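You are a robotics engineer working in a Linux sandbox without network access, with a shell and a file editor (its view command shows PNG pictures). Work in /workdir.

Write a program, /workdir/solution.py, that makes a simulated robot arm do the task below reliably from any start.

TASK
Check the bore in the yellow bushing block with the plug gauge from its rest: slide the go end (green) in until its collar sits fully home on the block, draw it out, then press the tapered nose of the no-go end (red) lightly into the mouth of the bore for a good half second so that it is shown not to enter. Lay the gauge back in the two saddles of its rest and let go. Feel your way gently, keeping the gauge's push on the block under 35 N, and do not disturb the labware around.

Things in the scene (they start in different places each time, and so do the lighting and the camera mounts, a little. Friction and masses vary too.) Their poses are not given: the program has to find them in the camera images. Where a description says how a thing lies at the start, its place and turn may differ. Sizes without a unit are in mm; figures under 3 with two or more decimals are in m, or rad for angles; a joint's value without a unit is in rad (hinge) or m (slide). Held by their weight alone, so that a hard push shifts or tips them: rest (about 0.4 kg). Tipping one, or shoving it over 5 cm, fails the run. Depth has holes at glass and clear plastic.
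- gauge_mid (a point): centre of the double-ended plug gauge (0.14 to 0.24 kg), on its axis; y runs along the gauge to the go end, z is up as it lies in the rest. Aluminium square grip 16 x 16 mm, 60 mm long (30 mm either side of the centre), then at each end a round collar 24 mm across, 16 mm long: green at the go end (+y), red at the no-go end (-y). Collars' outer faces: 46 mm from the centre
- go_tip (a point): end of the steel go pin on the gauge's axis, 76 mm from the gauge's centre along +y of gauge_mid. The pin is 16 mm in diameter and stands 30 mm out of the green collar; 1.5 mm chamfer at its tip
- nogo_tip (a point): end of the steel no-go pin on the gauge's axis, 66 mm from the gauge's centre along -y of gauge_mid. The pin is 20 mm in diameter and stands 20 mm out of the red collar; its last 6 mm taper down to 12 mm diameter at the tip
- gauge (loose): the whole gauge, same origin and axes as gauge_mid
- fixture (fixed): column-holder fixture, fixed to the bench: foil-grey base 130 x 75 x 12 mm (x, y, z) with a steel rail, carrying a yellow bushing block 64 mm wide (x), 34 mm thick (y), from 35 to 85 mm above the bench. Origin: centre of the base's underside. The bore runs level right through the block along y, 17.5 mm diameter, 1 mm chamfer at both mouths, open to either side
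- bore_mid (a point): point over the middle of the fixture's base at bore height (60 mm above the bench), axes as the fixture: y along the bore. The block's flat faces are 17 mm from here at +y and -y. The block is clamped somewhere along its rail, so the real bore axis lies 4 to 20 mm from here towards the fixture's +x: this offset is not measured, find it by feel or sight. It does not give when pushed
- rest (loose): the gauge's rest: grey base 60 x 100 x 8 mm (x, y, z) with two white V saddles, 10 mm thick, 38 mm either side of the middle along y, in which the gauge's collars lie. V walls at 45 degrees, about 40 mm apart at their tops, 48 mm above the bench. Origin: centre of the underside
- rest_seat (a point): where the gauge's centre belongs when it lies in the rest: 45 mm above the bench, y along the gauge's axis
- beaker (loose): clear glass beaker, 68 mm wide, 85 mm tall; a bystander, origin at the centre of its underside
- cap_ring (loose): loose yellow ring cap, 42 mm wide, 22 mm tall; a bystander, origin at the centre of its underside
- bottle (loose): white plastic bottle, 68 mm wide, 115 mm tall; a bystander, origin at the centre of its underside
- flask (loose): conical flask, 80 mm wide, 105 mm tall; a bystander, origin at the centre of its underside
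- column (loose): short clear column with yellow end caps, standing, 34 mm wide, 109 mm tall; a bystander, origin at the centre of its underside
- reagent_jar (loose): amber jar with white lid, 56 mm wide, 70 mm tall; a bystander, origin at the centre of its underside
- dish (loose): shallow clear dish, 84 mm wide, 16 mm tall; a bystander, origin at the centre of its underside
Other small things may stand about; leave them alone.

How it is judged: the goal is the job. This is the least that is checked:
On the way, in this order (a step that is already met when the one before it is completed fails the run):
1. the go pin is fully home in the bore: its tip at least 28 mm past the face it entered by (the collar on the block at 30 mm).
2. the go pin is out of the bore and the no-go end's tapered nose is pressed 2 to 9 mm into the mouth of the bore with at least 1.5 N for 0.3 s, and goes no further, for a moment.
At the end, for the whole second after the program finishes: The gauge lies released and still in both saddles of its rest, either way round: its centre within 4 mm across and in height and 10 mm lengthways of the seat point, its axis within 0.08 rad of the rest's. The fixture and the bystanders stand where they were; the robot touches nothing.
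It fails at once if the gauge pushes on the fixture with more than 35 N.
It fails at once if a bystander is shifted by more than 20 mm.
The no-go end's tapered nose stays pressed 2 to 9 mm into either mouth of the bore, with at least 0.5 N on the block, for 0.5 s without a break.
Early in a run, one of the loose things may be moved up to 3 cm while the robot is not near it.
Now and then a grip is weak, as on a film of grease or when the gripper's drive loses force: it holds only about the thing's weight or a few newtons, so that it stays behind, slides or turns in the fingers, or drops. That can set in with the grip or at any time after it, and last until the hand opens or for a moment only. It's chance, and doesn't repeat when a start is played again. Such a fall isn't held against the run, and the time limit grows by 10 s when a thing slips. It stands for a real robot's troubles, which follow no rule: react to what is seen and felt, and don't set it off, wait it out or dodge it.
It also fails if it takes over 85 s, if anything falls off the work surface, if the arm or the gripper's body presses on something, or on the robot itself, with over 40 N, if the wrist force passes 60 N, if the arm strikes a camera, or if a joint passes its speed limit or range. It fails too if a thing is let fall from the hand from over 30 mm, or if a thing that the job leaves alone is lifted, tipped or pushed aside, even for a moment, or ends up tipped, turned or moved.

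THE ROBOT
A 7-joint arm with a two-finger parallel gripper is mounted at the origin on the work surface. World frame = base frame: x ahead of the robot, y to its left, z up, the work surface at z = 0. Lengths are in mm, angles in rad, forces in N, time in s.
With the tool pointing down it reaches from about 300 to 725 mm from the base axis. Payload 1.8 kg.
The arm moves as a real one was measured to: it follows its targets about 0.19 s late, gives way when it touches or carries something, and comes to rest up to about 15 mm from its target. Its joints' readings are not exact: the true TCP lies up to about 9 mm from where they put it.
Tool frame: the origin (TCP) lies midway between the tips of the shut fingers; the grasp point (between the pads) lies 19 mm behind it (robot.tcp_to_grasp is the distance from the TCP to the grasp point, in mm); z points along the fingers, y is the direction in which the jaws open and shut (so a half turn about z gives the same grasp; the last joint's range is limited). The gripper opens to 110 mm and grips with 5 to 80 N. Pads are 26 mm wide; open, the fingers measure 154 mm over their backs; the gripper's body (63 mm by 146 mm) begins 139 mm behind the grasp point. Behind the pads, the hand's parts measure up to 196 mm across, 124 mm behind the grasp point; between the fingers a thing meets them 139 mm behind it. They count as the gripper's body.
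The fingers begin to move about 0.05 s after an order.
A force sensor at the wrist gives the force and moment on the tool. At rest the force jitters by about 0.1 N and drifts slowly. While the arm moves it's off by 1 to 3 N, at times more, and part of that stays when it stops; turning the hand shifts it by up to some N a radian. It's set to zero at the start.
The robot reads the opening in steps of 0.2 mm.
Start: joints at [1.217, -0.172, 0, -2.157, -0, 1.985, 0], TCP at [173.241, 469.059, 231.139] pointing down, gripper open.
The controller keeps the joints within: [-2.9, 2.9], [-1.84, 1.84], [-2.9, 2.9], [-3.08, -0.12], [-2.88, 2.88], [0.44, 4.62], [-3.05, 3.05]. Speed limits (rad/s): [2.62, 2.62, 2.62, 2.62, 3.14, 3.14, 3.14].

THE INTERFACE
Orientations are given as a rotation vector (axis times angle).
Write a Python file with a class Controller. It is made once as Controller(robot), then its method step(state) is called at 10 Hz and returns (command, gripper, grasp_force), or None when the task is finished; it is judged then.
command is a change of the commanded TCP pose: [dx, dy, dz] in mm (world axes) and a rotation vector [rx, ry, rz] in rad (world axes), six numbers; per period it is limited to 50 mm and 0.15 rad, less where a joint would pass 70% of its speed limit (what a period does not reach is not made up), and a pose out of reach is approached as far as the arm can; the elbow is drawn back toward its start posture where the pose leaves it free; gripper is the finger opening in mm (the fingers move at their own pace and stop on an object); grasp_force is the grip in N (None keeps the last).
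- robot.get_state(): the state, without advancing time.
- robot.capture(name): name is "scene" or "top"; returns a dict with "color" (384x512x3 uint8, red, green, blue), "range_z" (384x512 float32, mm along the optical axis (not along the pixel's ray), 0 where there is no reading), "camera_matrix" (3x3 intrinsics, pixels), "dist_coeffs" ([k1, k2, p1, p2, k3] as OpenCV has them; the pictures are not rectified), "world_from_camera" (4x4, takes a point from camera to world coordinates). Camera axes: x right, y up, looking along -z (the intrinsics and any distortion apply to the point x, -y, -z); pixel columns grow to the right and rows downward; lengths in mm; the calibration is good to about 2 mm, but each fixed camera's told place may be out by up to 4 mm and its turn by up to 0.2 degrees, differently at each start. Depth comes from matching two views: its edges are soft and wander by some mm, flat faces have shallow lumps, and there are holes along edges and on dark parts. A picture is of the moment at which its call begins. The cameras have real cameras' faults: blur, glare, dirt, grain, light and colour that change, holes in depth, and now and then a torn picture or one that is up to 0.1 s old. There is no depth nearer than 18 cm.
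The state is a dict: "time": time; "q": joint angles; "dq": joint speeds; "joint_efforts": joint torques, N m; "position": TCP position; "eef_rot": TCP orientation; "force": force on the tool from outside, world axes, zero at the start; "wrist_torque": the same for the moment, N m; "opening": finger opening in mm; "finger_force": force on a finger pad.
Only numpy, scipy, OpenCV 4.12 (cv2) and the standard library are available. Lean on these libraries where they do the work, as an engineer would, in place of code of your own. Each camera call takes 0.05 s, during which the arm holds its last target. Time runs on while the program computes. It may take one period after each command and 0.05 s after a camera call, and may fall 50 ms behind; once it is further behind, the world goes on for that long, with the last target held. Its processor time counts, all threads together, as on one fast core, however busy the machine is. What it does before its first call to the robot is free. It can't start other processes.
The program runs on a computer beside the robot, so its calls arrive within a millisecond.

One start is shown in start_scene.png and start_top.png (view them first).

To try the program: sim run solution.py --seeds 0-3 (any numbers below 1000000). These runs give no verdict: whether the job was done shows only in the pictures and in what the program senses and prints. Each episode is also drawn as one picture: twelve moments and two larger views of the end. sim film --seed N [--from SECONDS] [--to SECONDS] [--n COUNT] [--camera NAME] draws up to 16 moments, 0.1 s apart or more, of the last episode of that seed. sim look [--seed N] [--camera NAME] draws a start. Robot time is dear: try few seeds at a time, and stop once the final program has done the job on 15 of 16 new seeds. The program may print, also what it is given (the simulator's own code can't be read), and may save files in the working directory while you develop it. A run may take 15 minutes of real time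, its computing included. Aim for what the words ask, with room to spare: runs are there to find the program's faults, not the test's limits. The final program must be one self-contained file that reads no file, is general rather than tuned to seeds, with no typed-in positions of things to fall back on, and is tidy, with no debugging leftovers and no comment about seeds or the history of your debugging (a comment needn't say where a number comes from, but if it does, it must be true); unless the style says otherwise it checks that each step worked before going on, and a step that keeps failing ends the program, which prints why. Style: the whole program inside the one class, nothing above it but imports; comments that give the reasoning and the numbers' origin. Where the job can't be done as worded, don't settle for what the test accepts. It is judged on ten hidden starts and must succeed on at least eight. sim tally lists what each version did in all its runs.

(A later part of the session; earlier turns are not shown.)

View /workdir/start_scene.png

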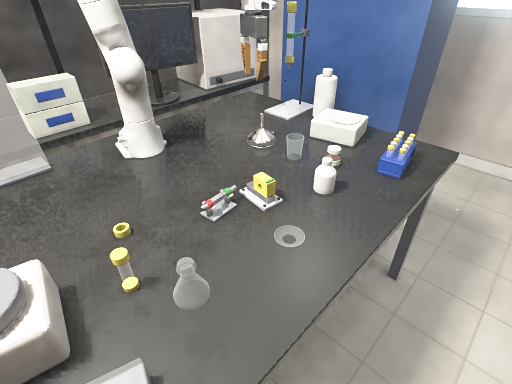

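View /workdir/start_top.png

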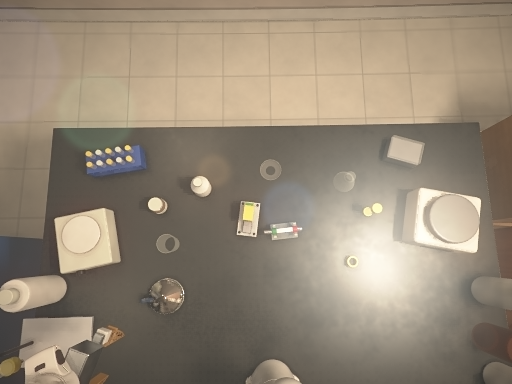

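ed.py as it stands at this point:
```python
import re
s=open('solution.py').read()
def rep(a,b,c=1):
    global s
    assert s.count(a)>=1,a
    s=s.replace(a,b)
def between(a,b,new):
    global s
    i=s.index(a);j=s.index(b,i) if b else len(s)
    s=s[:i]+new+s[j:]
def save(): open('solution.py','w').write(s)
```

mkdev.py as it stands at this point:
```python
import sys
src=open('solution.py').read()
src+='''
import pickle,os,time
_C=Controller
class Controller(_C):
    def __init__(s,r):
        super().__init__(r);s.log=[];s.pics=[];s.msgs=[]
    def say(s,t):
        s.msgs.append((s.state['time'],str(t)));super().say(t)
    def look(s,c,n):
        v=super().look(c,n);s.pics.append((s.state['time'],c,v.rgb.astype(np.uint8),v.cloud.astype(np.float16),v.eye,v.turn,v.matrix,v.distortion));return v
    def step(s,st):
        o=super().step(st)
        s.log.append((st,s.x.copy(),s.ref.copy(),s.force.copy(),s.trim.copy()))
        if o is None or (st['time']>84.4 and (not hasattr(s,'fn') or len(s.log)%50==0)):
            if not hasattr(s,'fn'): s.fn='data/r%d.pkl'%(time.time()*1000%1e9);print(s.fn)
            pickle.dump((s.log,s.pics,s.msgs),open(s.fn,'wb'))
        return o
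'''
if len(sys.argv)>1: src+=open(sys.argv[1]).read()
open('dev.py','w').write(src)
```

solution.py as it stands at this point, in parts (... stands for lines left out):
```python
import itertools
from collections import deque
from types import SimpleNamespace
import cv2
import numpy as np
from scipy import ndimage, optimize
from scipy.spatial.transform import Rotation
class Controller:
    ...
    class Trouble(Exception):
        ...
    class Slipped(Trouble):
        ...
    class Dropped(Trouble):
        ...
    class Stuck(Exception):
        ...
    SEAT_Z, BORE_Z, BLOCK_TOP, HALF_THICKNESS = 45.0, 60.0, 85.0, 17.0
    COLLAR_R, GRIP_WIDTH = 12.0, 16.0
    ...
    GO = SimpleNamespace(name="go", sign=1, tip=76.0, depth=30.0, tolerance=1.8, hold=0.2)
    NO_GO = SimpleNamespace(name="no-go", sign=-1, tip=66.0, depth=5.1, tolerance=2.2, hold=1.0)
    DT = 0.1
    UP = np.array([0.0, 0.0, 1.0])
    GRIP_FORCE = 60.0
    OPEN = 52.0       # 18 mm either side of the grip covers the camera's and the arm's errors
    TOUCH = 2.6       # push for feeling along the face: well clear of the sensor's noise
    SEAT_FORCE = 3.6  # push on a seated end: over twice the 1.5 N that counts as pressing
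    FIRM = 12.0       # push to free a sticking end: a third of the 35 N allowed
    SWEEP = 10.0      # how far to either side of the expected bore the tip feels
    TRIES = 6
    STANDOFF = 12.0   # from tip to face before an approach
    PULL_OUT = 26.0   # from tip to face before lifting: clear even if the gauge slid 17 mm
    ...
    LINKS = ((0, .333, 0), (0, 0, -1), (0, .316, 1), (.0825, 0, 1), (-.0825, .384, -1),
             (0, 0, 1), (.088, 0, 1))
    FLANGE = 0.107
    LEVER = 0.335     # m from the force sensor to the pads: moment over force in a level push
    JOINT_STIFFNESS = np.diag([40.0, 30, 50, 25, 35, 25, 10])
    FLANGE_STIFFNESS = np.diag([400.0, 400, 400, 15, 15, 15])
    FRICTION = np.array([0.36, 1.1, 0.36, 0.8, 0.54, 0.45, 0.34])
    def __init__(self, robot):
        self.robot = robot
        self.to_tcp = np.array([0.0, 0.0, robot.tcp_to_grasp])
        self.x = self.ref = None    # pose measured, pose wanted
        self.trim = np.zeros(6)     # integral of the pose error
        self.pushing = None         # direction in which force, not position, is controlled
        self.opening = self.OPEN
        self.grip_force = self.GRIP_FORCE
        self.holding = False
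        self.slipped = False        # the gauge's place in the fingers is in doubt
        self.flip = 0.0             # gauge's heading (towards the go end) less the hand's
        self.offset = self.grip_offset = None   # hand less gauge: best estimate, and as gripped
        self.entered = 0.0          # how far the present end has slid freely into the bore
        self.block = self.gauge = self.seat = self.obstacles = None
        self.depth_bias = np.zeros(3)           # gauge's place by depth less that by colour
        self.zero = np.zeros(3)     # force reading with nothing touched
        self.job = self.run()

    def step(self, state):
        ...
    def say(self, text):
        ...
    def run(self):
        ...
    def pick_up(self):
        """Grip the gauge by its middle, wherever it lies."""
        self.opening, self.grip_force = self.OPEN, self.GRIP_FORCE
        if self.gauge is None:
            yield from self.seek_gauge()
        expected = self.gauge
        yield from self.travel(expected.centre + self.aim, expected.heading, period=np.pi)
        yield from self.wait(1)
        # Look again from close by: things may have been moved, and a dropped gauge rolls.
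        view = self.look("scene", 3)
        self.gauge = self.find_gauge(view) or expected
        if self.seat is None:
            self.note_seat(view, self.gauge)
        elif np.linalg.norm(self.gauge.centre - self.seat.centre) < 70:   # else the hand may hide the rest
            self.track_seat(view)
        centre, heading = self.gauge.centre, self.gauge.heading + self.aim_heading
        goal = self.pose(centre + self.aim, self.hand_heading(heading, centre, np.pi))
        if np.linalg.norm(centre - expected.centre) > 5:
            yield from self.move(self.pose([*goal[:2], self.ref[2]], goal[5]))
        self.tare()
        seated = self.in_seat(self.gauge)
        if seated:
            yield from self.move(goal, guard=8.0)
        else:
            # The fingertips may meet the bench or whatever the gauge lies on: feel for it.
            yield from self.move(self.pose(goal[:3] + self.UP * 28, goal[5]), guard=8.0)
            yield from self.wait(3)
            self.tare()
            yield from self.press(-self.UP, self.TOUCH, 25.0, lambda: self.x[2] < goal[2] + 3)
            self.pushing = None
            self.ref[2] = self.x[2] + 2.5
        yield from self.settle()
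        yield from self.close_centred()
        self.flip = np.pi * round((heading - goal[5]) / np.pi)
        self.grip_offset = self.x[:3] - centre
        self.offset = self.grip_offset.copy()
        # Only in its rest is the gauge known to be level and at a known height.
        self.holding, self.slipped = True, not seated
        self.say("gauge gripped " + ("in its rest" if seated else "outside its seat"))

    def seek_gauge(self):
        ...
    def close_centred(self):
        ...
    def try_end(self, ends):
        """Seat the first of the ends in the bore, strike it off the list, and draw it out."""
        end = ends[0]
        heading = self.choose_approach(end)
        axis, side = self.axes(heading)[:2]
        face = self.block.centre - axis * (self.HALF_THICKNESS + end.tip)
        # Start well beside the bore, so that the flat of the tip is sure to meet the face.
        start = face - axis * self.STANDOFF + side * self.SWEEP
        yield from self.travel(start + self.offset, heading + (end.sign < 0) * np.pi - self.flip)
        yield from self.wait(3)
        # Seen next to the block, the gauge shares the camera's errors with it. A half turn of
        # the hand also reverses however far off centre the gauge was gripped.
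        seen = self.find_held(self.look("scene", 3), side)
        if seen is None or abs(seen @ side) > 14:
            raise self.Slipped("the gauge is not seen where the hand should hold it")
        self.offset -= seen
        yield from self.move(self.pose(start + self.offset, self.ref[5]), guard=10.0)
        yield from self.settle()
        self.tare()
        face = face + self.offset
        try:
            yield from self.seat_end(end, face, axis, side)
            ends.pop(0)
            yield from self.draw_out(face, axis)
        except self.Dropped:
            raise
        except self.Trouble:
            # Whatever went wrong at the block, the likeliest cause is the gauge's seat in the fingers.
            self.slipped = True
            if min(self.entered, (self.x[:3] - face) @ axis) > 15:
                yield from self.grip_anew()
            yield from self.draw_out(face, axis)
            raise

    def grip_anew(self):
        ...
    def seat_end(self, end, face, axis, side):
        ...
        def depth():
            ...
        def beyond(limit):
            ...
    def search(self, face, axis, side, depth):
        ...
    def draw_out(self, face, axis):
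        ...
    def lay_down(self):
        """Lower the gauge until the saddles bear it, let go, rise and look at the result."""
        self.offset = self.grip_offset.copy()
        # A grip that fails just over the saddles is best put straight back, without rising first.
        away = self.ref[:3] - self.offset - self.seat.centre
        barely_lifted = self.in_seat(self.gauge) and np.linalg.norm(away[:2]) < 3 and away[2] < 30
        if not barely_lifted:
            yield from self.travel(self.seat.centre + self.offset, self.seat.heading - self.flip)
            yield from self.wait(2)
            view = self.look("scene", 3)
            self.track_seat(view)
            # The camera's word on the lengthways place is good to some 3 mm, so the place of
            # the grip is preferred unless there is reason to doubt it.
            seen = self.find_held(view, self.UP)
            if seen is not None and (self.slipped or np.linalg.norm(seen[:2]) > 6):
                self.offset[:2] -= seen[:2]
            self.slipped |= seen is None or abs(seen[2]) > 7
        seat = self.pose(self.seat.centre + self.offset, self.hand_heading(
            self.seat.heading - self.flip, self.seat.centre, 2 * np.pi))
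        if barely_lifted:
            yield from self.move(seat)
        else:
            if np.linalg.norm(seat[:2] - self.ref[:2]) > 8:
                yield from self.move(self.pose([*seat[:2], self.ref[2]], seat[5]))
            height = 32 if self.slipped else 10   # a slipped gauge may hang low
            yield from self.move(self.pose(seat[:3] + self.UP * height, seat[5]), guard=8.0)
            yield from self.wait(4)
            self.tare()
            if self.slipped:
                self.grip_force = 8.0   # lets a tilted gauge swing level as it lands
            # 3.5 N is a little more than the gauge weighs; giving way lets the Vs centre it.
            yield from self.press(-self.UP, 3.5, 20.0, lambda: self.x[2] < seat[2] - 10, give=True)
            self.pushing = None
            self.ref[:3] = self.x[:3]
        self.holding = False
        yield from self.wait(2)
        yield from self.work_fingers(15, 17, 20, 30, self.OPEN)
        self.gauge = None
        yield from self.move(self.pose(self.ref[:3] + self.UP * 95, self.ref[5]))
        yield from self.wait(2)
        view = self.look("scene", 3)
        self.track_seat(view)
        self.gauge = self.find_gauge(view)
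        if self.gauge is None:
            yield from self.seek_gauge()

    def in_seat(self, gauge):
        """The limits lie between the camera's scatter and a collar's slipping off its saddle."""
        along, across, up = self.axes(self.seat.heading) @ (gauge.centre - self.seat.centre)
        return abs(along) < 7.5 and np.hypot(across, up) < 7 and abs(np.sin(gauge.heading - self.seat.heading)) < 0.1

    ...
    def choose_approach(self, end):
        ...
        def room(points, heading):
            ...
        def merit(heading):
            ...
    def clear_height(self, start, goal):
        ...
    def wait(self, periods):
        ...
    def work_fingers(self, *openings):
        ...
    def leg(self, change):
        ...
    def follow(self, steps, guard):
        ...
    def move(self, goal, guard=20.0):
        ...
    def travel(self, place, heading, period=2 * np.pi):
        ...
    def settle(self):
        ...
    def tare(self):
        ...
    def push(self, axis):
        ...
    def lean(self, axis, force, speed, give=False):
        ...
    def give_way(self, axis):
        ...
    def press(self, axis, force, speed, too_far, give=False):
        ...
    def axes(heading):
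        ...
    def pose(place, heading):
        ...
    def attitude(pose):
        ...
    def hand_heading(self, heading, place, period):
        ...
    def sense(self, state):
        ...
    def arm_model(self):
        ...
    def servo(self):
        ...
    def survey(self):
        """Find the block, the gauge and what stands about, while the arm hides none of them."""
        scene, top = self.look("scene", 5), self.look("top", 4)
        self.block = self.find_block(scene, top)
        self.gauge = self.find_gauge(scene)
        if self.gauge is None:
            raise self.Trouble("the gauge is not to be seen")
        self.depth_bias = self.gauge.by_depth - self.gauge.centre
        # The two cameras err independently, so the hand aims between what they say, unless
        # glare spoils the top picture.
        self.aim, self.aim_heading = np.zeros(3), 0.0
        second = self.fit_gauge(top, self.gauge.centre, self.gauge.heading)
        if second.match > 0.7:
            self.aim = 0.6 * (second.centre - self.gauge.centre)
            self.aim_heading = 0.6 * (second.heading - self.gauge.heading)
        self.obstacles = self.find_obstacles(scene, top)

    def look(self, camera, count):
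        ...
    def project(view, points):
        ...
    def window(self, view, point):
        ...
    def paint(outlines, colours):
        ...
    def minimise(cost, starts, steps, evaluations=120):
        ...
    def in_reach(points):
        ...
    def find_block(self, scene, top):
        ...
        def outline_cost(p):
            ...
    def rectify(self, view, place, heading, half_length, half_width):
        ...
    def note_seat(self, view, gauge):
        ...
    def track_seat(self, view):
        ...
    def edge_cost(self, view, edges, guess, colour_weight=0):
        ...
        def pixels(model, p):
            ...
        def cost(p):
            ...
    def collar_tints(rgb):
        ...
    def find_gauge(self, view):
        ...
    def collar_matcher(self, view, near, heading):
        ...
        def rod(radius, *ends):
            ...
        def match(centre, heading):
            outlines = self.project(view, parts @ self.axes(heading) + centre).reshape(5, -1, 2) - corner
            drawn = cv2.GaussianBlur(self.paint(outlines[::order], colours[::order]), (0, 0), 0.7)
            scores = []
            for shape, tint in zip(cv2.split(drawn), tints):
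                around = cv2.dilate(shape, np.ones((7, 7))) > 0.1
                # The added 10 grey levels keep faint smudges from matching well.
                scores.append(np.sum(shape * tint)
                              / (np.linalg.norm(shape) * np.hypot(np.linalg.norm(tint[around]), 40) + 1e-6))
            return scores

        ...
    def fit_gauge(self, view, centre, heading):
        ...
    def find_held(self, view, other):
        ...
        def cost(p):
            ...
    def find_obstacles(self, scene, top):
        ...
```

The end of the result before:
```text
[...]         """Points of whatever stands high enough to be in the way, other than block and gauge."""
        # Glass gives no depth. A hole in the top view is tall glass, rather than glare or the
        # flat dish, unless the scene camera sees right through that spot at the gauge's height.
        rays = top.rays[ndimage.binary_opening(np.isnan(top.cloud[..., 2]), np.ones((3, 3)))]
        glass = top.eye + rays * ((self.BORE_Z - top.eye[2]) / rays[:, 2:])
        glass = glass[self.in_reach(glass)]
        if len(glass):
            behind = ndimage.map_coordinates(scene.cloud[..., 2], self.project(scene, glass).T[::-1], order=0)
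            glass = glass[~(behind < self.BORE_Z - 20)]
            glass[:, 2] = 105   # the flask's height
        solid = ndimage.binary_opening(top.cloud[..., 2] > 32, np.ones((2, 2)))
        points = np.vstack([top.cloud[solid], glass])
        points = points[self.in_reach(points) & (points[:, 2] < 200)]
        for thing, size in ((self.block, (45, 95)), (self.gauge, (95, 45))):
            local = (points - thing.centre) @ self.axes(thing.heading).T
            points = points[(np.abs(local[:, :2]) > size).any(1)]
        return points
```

```bash
cd /workdir; cat > p6.py <<'E'
from ed import *
rep('''        self.offset -= seen
''','''        self.offset -= seen
        self.tare()
''')
rep('''            height = 32 if''','''            self.tare()
            height = 32 if''')
rep('''        self.offset = self.grip_offset.copy()
        # A grip''','''        self.offset = self.grip_offset.copy()
        turn = self.aim_heading - self.flip
        # A grip''')
rep("self.seat.centre + self.offset, self.seat.heading - self.flip)","self.seat.centre + self.offset, self.seat.heading + turn)")
rep('''        seat = self.pose(self.seat.centre + self.offset, self.hand_heading(
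            self.seat.heading - self.flip, self.seat.centre, 2 * np.pi))
''','''        seat = self.pose(self.seat.centre + self.offset,
                         self.hand_heading(self.seat.heading + turn, self.seat.centre, 2 * np.pi))
''')
rep('''        return abs(along) < 7.5 and np.hypot(across, up) < 7 and abs(np.sin(gauge.heading - self.seat.heading)) < 0.1
''','''        askew = np.sin(gauge.heading - self.seat.heading)
        return abs(along) < 7.5 and np.hypot(across, up) < 7 and abs(askew) < 0.1
''')
rep('''                # The added 10 grey levels keep faint smudges from matching well.
                scores.append(np.sum(shape * tint)
                              / (np.linalg.norm(shape) * np.hypot(np.linalg.norm(tint[around]), 40) + 1e-6))
''','''                # Normalised correlation; the floor of 40 keeps faint smudges from matching well.
                strength = np.hypot(np.linalg.norm(tint[around]), 40)
                scores.append(np.sum(shape * tint) / (np.linalg.norm(shape) * strength + 1e-6))
''')
rep("the likeliest cause is the gauge's seat in the fingers.","the gauge has most likely shifted in the fingers.")
rep('''        self.depth_bias = np.zeros(3) ''','''        self.aim, self.aim_heading = np.zeros(3), 0.0   # where to grip, less where the gauge is seen
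        self.depth_bias = np.zeros(3) ''')
rep('''        self.aim, self.aim_heading = np.zeros(3), 0.0
        second''','''        second''')
save()
E
python3 p6.py; sed -n 300,625p solution.py
cat > drag.py <<'E'
    def pick_up(s):
        yield from _C.pick_up(s)
        if not hasattr(s,'dragged'):
            s.dragged=1;s.ref[2]-=3;g=s.ref.copy();g[:3]+=s.axes(s.ref[5])[1]*22;g[5]+=.1
            a=s.ref.copy()
            for i in range(20): s.ref=a+(g-a)*(i+1)/20;yield
            yield from s.wait(5)
    def track_seat(s,v):
        c,h=s.seat.centre.copy(),s.seat.heading;_C.track_seat(s,v);print('track',(s.seat.centre-c).round(1),s.seat.heading-h)
    def in_seat(s,g):
        print('seat',(s.axes(s.seat.heading)@(g.centre-s.seat.centre)).round(1),round(g.heading-s.seat.heading,3));return _C.in_seat(s,g)
E
python3 mkdev.py drag.py; sim run dev.py --seeds 21-22 | grep -v 'drawn\|printed'
```

```text
        for row, height in enumerate((0.0, 3.5, -3.5, 7.0, -7.0)):
            for across in np.array([self.SWEEP, -self.SWEEP]) * (-1) ** row:
                goal = face + side * across + self.UP * height
                while True:
                    left = goal - self.ref[:3]
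                    left -= axis * (left @ axis)
                    if np.linalg.norm(left) < 0.1:
                        break
                    self.ref[:3] += left * min(1, 1.1 / np.linalg.norm(left))
                    self.lean(axis, self.TOUCH, 15.0)
                    yield from self.wait(1)
                    if depth() > 1.2:
                        # Stop sliding, but keep the push.
                        self.ref[:3] = self.x[:3] + axis * ((self.ref - self.x)[:3] @ axis)
                        return
                    if depth() < -1.0 and self.push(axis) > self.TOUCH / 2:
                        face += axis * depth()   # the first touch was in the mouth, not on the face
        raise self.Slipped("the bore's mouth is not where the gauge should have met it")

    def draw_out(self, face, axis):
        """Back straight away from the block, giving way sideways so that the pin cannot bind."""
        self.pushing = axis
        self.ref[:3] += axis * ((self.x - self.ref)[:3] @ axis)
        while (depth := (self.ref[:3] - face) @ axis) > -self.PULL_OUT:
            pull = max(0.0, -self.push(axis))
            if pull > 20:
                raise self.Stuck("the gauge will not come out of the bore")
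            self.ref[:3] -= axis * (3.5 if depth > -4 else 6.0) * max(0.2, 1 - pull / 12)
            if depth > 0:
                self.give_way(axis)
            yield from self.wait(1)
        self.pushing = None

    def lay_down(self):
        """Lower the gauge until the saddles bear it, let go, rise and look at the result."""
        self.offset = self.grip_offset.copy()
        turn = self.aim_heading - self.flip
        # A grip that fails just over the saddles is best put straight back, without rising first.
        away = self.ref[:3] - self.offset - self.seat.centre
        barely_lifted = self.in_seat(self.gauge) and np.linalg.norm(away[:2]) < 3 and away[2] < 30
        if not barely_lifted:
            yield from self.travel(self.seat.centre + self.offset, self.seat.heading + turn)
            yield from self.wait(2)
            view = self.look("scene", 3)
            self.track_seat(view)
            # The camera's word on the lengthways place is good to some 3 mm, so the place of
            # the grip is preferred unless there is reason to doubt it.
            seen = self.find_held(view, self.UP)
            if seen is not None and (self.slipped or np.linalg.norm(seen[:2]) > 6):
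                self.offset[:2] -= seen[:2]
            self.slipped |= seen is None or abs(seen[2]) > 7
        seat = self.pose(self.seat.centre + self.offset,
                         self.hand_heading(self.seat.heading + turn, self.seat.centre, 2 * np.pi))
        if barely_lifted:
            yield from self.move(seat)
        else:
            if np.linalg.norm(seat[:2] - self.ref[:2]) > 8:
                yield from self.move(self.pose([*seat[:2], self.ref[2]], seat[5]))
            self.tare()
            height = 32 if self.slipped else 10   # a slipped gauge may hang low
            yield from self.move(self.pose(seat[:3] + self.UP * height, seat[5]), guard=8.0)
            yield from self.wait(4)
            self.tare()
            if self.slipped:
                self.grip_force = 8.0   # lets a tilted gauge swing level as it lands
            # 3.5 N is a little more than the gauge weighs; giving way lets the Vs centre it.
            yield from self.press(-self.UP, 3.5, 20.0, lambda: self.x[2] < seat[2] - 10, give=True)
            self.pushing = None
            self.ref[:3] = self.x[:3]
        self.holding = False
        yield from self.wait(2)
        yield from self.work_fingers(15, 17, 20, 30, self.OPEN)
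        self.gauge = None
        yield from self.move(self.pose(self.ref[:3] + self.UP * 95, self.ref[5]))
        yield from self.wait(2)
        view = self.look("scene", 3)
        self.track_seat(view)
        self.gauge = self.find_gauge(view)
        if self.gauge is None:
            yield from self.seek_gauge()

    def in_seat(self, gauge):
        """The limits lie between the camera's scatter and a collar's slipping off its saddle."""
        along, across, up = self.axes(self.seat.heading) @ (gauge.centre - self.seat.centre)
        askew = np.sin(gauge.heading - self.seat.heading)
        return abs(along) < 7.5 and np.hypot(across, up) < 7 and abs(askew) < 0.1

    # ------------------------------------------------------------------ where there is room

    def choose_approach(self, end):
        """Heading in which to push this end into the bore, from whichever side has room.

        Of two sides with room, the one that needs no half turn of the hand is taken.
        """
        reach = self.HALF_THICKNESS + self.PULL_OUT + self.GO.tip + self.NO_GO.tip
        saddles = np.array(list(itertools.product((-43, 43), (-25, 0, 25))))
        saddles = self.seat.centre + saddles @ self.axes(self.seat.heading)[:2]

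        def room(points, heading):
            ahead, across, _ = self.axes(heading) @ (points - self.block.centre).T
            # The gauge sweeps a lane 24 mm to either side, search included; the fingers 40 mm.
            half_width = np.where((-ahead > 45) & (-ahead < reach - 50), 40, 24)
            gaps = np.hypot(ahead - np.clip(ahead, -reach, 0), np.maximum(np.abs(across) - half_width, 0))
            return gaps.min(initial=np.inf)

        def merit(heading):
            # Over 30 mm is enough even if the thing is moved meanwhile. Brushing the rest is the
            # lesser evil, should both sides be tight.
            no_turn = np.cos(heading - self.ref[5] - self.flip) * end.sign > 0
            return min(room(self.obstacles, heading), max(room(saddles, heading), 8), 35) + 5 * no_turn

        return max(self.block.heading, self.block.heading + np.pi, key=merit)

    def clear_height(self, start, goal):
        """Height at which the fingertips pass 20 mm over the block and all else on the way."""
        path = np.linspace(start[:2], goal[:2], 12)
        near = np.linalg.norm(self.obstacles[:, None, :2] - path, axis=2).min(1) < 100
        return self.obstacles[near, 2].max(initial=self.BLOCK_TOP) + self.to_tcp[2] + 26

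    # ------------------------------------------------------------------ motions

    def wait(self, periods):
        """Let time pass, watching the grip on a held gauge."""
        for _ in range(periods):
            yield
            if self.holding and self.state["opening"] < 8:
                raise self.Dropped("the gauge has left the fingers")
            if self.holding and not self.slipped and self.state["finger_force"] < 0.85 * self.GRIP_FORCE:
                self.slipped, self.grip_force = True, 80.0   # squeeze as hard as the gripper can
                raise self.Slipped(f"the grip has gone weak ({self.state['finger_force']:.0f} N)")

    def work_fingers(self, *openings):
        """One opening per period, as the fingers would otherwise snap at full speed."""
        for opening in openings:
            self.opening = float(opening)
            yield

    def leg(self, change):
        """A change of pose cut into smooth steps, within 350 mm/s, 600 mm/s^2 and 1.35 rad/s."""
        length, turn = np.linalg.norm(change[:3]), abs(change[5])
        ramp = np.clip(np.sqrt(np.pi / 2 * length / 600), 0.2 + 0.3 * min(turn, 1), np.pi / 2 * 350 / 600)
        ramp, cruise = (int(np.ceil(t / self.DT)) for t in (ramp, max(ramp, length / 350, turn / 1.35)))
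        speed = np.convolve(np.ones(cruise), np.sin(np.pi * (np.arange(ramp) + 0.5) / ramp))
        return np.outer(speed / speed.sum(), change)

    def follow(self, steps, guard):
        for step in steps:
            self.ref += step
            yield from self.wait(1)
            if np.linalg.norm(self.force) > guard:
                self.ref[:3] = self.x[:3]
                raise self.Trouble("the hand met something on its way")

    def move(self, goal, guard=20.0):
        yield from self.follow(self.leg(goal - self.ref), guard)

    def travel(self, place, heading, period=2 * np.pi):
        """Rise, cross over everything and hover above a place; the legs overlap to round corners."""
        goal = self.pose(place, self.hand_heading(heading, place, period))
        cruise = max(self.clear_height(self.ref, goal), self.ref[2])
        vertical = self.pose(self.UP, 0)
        steps = np.zeros((0, 6))
        for change in (vertical * (cruise - self.ref[2]), (goal - self.ref) * (1 - vertical),
                       vertical * (self.clear_height(goal, goal) - cruise)):
            if np.abs(change).max() > 1e-3:
                leg = self.leg(change)
                overlap = min(3, len(steps), len(leg))
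                steps[len(steps) - overlap:] += leg[:overlap]
                steps = np.vstack([steps, leg[overlap:]])
        yield from self.follow(steps, 20.0)

    def settle(self):
        """Wait for the arm to come within 0.8 mm of the wanted pose, but 1.5 s at most."""
        yield from self.wait(3)
        for _ in range(12):
            error = self.ref - self.x
            if np.linalg.norm(error[:3]) < 0.8 and np.linalg.norm(error[3:]) < 0.008:
                break
            yield from self.wait(1)

    def tare(self):
        self.zero = np.median(self.readings, axis=0)
        self.force = self.readings[-1] - self.zero

    def push(self, axis):
        return -self.force @ axis

    def lean(self, axis, force, speed, give=False):
        """One period of force control: the arm is a spring of about 0.4 N/mm, wound up by moving on."""
        self.pushing = axis
        self.ref[:3] += axis * speed * self.DT * np.clip(1.7 * (1 - self.push(axis) / force), -1, 1)
        if give:
            self.give_way(axis)

    def give_way(self, axis):
        sideways = self.force - axis * (self.force @ axis)
        size = np.linalg.norm(sideways)
        if size > 0.6:
            self.ref[:3] += sideways / size * min(0.35 * (size - 0.6), 1.0)

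    def press(self, axis, force, speed, too_far, give=False):
        """Advance until the hand stands still against most of the force, or has gone too far."""
        trail = deque(maxlen=3)
        for _ in range(70):
            self.lean(axis, force, speed, give)
            yield from self.wait(1)
            trail.append(self.x[:3] @ axis)
            stands = len(trail) == 3 and np.ptp(trail) < 0.3
            if too_far() or (stands and self.push(axis) > 0.75 * force):
                return
        raise self.Trouble("the push did not come to rest")

    # ------------------------------------------------------------------ the arm

    @staticmethod
    def axes(heading):
        """Rows: along the heading, to its left, up."""
        cos, sin = np.cos(heading), np.sin(heading)
        return np.array([[cos, sin, 0], [-sin, cos, 0], [0, 0, 1]])

    @staticmethod
    def pose(place, heading):
        return np.array([*place, 0.0, 0.0, heading])

    @staticmethod
    def attitude(pose):
        return Rotation.from_rotvec([*pose[3:5], 0]) * Rotation.from_euler("xz", [np.pi, pose[5]])

    def hand_heading(self, heading, place, period):
        """Of the equivalent headings, one that is near and keeps the last joint off its limits.

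        The last joint is in mid range when the hand's x axis points away from the base.
        """
        options = heading + period * np.arange(-4, 5)
        twist = np.abs(options - np.arctan2(place[1], place[0]))
        return options[np.argmin(np.abs(options - self.ref[5]) + 20 * np.maximum(twist - 2.3, 0))]

    def sense(self, state):
        self.state = state
        turn = Rotation.from_rotvec(state["eef_rot"])
        heading = np.arctan2(*turn.apply([1, 0, 0])[1::-1]) if self.ref is None else self.ref[5]
        self.x = self.pose(state["position"] - turn.apply(self.to_tcp), heading)
        self.x[3:] += (turn * self.attitude(self.x).inv()).as_rotvec()
        if self.ref is None:
            self.ref, self.sent, self.home = self.x.copy(), self.x.copy(), self.x.copy()
            self.past = deque([self.x.copy()] * 3, maxlen=3)
            self.readings = deque(maxlen=3)
        # Level forces are read from the wrist's moment, which is several times steadier.
        moment = state["wrist_torque"]
        self.readings.append(np.array([-moment[1] / self.LEVER, moment[0] / self.LEVER, state["force"][2]]))
        self.force = self.readings[-1] - self.zero

    def arm_model(self):
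        """The Jacobian, and the change of target that yields one N m at each joint."""
        turn, origin, joints = np.eye(3), np.zeros(3), []
        for (a, d, twist), q in zip(self.LINKS, self.state["q"]):
            origin = origin + turn[:, 0] * a
            turn = turn @ Rotation.from_euler("XZ", [twist * np.pi / 2, q]).as_matrix()
            origin = origin + turn[:, 2] * d
            joints.append((turn[:, 2], origin))
        axes, origins = np.array(joints).transpose(1, 0, 2)
        flange = np.hstack([np.cross(axes, origin + turn[:, 2] * self.FLANGE - origins), axes]).T
        jacobian = np.hstack([np.cross(axes, self.x[:3] - origins * 1000), axes]).T
        stiffness = self.JOINT_STIFFNESS + flange.T @ self.FLANGE_STIFFNESS @ flange
        return jacobian, jacobian @ np.linalg.inv(stiffness)

    def servo(self):
        """The command that brings the measured pose, not merely the arm's target, to self.ref."""
        # The arm shows a target 2.8 periods after it is sent, so compare with that older one.
        error = 0.8 * self.past[0] + 0.2 * self.past[1] - self.x
        advance = self.ref - self.past[2]
        self.past.append(self.ref.copy())
        jacobian, compliance = self.arm_model()
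        target = self.ref.copy()
        if self.pushing is not None:
            # Lagging behind in this direction is what makes the force: leave it alone, but
            # offset the bending in the other directions that the force would bring.
            axis = np.r_[self.pushing, 0, 0, 0]
            error -= axis * (error @ axis)
            bend = compliance @ jacobian.T @ axis / 1000 * max(0.0, self.push(self.pushing))
            target += bend - axis * (bend @ axis)
        limit = np.repeat([4.0, 0.012], 3)
        error = np.clip(error, -limit, limit)
        if np.ptp(np.array(self.past)[:, :3], axis=0).max() < 6:
            self.trim = np.clip(self.trim + 0.15 * error, -4 * limit, 4 * limit)
        wanted = np.linalg.pinv(jacobian) @ (2 * advance + error)
        target += self.trim + 0.2 * error + compliance @ (self.FRICTION * np.tanh(wanted / 0.002))
        # Keep within the 0.15 rad a period can take, as the excess would be lost.
        target[5] = self.sent[5] + np.clip(target[5] - self.sent[5], -0.145, 0.145)
        new, old = self.attitude(target), self.attitude(self.sent)
        shift = target[:3] - self.sent[:3] + new.apply(self.to_tcp) - old.apply(self.to_tcp)
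        self.sent = target
        return np.r_[shift, (new * old.inv()).as_rotvec()]

    # ------------------------------------------------------------------ seeing

    def survey(self):
        """Find the block, the gauge and what stands about, while the arm hides none of them."""
        scene, top = self.look("scene", 5), self.look("top", 4)
        self.block = self.find_block(scene, top)
        self.gauge = self.find_gauge(scene)
        if self.gauge is None:
            raise self.Trouble("the gauge is not to be seen")
        self.depth_bias = self.gauge.by_depth - self.gauge.centre
        # The two cameras err independently, so the hand aims between what they say, unless
        # glare spoils the top picture.
        second = self.fit_gauge(top, self.gauge.centre, self.gauge.heading)
        if second.match > 0.7:
            self.aim = 0.6 * (second.centre - self.gauge.centre)
            self.aim_heading = 0.6 * (second.heading - self.gauge.heading)
        self.obstacles = self.find_obstacles(scene, top)

    def look(self, camera, count):
        """Several pictures merged; the darkest and brightest of each pixel go, and tears with them."""
        shots = [self.robot.capture(camera) for _ in range(count)]
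        colours = np.stack([shot["color"] for shot in shots])
        rgb = (colours.sum(0, dtype=np.float32) - colours.min(0) - colours.max(0)) / (count - 2)
        ranges = np.stack([shot["range_z"] for shot in shots])
        readings = (ranges > 0).sum(0)
        depth = np.where(readings > 0, ranges.sum(0) / np.maximum(readings, 1), np.nan)
        mount = shots[0]["world_from_camera"]
        view = SimpleNamespace(rgb=rgb, eye=mount[:3, 3], turn=mount[:3, :3] * [1, -1, -1],
                               matrix=shots[0]["camera_matrix"],
                               distortion=np.asarray(shots[0]["dist_coeffs"], float))
        pixels = np.indices(depth.shape, np.float32)[::-1].reshape(2, -1).T.copy()
        flat = cv2.undistortPoints(pixels[:, None], view.matrix, view.distortion)[:, 0]
seed 21: ran (39.28 s, 0.47 s of it while the program computed)
  peaks (forces smoothed over 0.04 s; joint_speed as a share of its limit): {'wrist_N': 8.03, 'joint_speed': 0.46}
    seat [0. 0. 0.] 0.0
      9.2 s  gauge gripped in its rest
     20.5 s  go end seated: 30.1 mm past the face, 3.1 N
     29.6 s  no-go end seated: 4.6 mm past the face, 3.2 N
    seat [0. 0. 0.] 0.0
    track [-25.2  -4.9   0. ] 0.08000000000000007
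    track [0. 0. 0.] 0.0
    seat [-0.2 -0.3  0. ] 0.011
     37.7 s  done: the go end enters, the no-go end does not; gauge back in its rest
    data/r226273668.pkl
seed 22: ran (38.78 s, 0.47 s of it while the program computed)
  peaks (forces smoothed over 0.04 s; joint_speed as a share of its limit): {'wrist_N': 9.02, 'joint_speed': 0.46}
    seat [0. 0. 0.] 0.0
      8.0 s  gauge gripped in its rest
     19.7 s  go end seated: 30.1 mm past the face, 2.8 N
     28.4 s  no-go end seated: 4.7 mm past the face, 3.6 N
    seat [0. 0. 0.] 0.0
    track [-33.7   7.7   0. ] 0.040000000000000036
    track [-4.7 -0.7  0. ] 0.0
    seat [0.8 1.7 0. ] -0.01
     37.2 s  done: the go end enters, the no-go end does not; gauge back in its rest
    data/r226273188.pkl
2 run
```

```bash
cd /workdir; sed -i 's/fingertips pass 20 mm over/fingertips pass 26 mm over/; s/height = 32 if self.slipped/height = 28 if self.slipped/' solution.py; sim run solution.py --seeds 1000-1007 | grep -v 'printed'
```

```text
seed 1000: ran (39.13 s, 0.43 s of it while the program computed)
  peaks (forces smoothed over 0.04 s; joint_speed as a share of its limit): {'wrist_N': 4.78, 'joint_speed': 0.48}
      9.3 s  gauge gripped in its rest
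     18.5 s  go end seated: 30.0 mm past the face, 3.3 N
     29.6 s  no-go end seated: 4.6 mm past the face, 3.5 N
     37.6 s  done: the go end enters, the no-go end does not; gauge back in its rest
seed 1001: ran (44.83 s, 1.03 s of it while the program computed)
  peaks (forces smoothed over 0.04 s; joint_speed as a share of its limit): {'wrist_N': 4.24, 'joint_speed': 0.41}
     10.2 s  gauge gripped in its rest
     10.3 s  the grip has gone weak (49 N)
     18.6 s  gauge gripped in its rest
     26.6 s  go end seated: 30.0 mm past the face, 3.5 N
     35.3 s  no-go end seated: 4.7 mm past the face, 3.6 N
     43.1 s  done: the go end enters, the no-go end does not; gauge back in its rest
seed 1002: ran (39.61 s, 0.41 s of it while the program computed)
  peaks (forces smoothed over 0.04 s; joint_speed as a share of its limit): {'wrist_N': 4.88, 'joint_speed': 0.49}
     10.0 s  gauge gripped in its rest
     19.3 s  go end seated: 29.9 mm past the face, 3.2 N
     30.3 s  no-go end seated: 4.5 mm past the face, 3.5 N
     38.1 s  done: the go end enters, the no-go end does not; gauge back in its rest
seed 1003: ran (39.51 s, 0.41 s of it while the program computed)
  peaks (forces smoothed over 0.04 s; joint_speed as a share of its limit): {'wrist_N': 5.13, 'joint_speed': 0.42}
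      8.7 s  gauge gripped in its rest
     19.0 s  go end seated: 29.9 mm past the face, 3.7 N
     30.1 s  no-go end seated: 4.6 mm past the face, 3.5 N
     38.0 s  done: the go end enters, the no-go end does not; gauge back in its rest
seed 1004: ran (61.99 s, 0.69 s of it while the program computed)
  peaks (forces smoothed over 0.04 s; joint_speed as a share of its limit): {'wrist_N': 6.14, 'joint_speed': 0.5}
      9.6 s  gauge gripped in its rest
     19.8 s  go end seated: 30.0 mm past the face, 3.0 N
     31.0 s  no-go end not seated: 4.3 mm in, 1.5 N
     45.6 s  gauge gripped in its rest
     52.7 s  no-go end seated: 4.7 mm past the face, 3.5 N
     60.4 s  done: the go end enters, the no-go end does not; gauge back in its rest
seed 1005: ran (40.6 s, 0.4 s of it while the program computed)
  peaks (forces smoothed over 0.04 s; joint_speed as a share of its limit): {'wrist_N': 5.79, 'joint_speed': 0.49}
      8.9 s  gauge gripped in its rest
     19.2 s  go end seated: 30.0 mm past the face, 3.1 N
     30.8 s  no-go end seated: 4.6 mm past the face, 3.9 N
     39.1 s  done: the go end enters, the no-go end does not; gauge back in its rest
seed 1006: ran (36.61 s, 0.41 s of it while the program computed)
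  peaks (forces smoothed over 0.04 s; joint_speed as a share of its limit): {'wrist_N': 5.19, 'joint_speed': 0.3}
      9.5 s  gauge gripped in its rest
     17.6 s  go end seated: 30.0 mm past the face, 3.3 N
     27.3 s  no-go end seated: 4.6 mm past the face, 3.3 N
     35.1 s  done: the go end enters, the no-go end does not; gauge back in its rest
seed 1007: ran (40.29 s, 0.39 s of it while the program computed)
  peaks (forces smoothed over 0.04 s; joint_speed as a share of its limit): {'wrist_N': 5.02, 'joint_speed': 0.48}
      9.6 s  gauge gripped in its rest
     19.8 s  go end seated: 29.8 mm past the face, 3.4 N
     30.9 s  no-go end seated: 4.5 mm past the face, 3.8 N
     38.7 s  done: the go end enters, the no-go end does not; gauge back in its rest
seed 1000 drawn, picture: /workdir/pics/film_62_1000.png
seed 1001 drawn, picture: /workdir/pics/film_62_1001.png
seed 1002 drawn, picture: /workdir/pics/film_62_1002.png
seed 1003 drawn, picture: /workdir/pics/film_62_1003.png
seed 1004 drawn, picture: /workdir/pics/film_62_1004.png
seed 1005 drawn, picture: /workdir/pics/film_62_1005.png
seed 1006 drawn, picture: /workdir/pics/film_62_1006.png
seed 1007 drawn, picture: /workdir/pics/film_62_1007.png
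8 run
```

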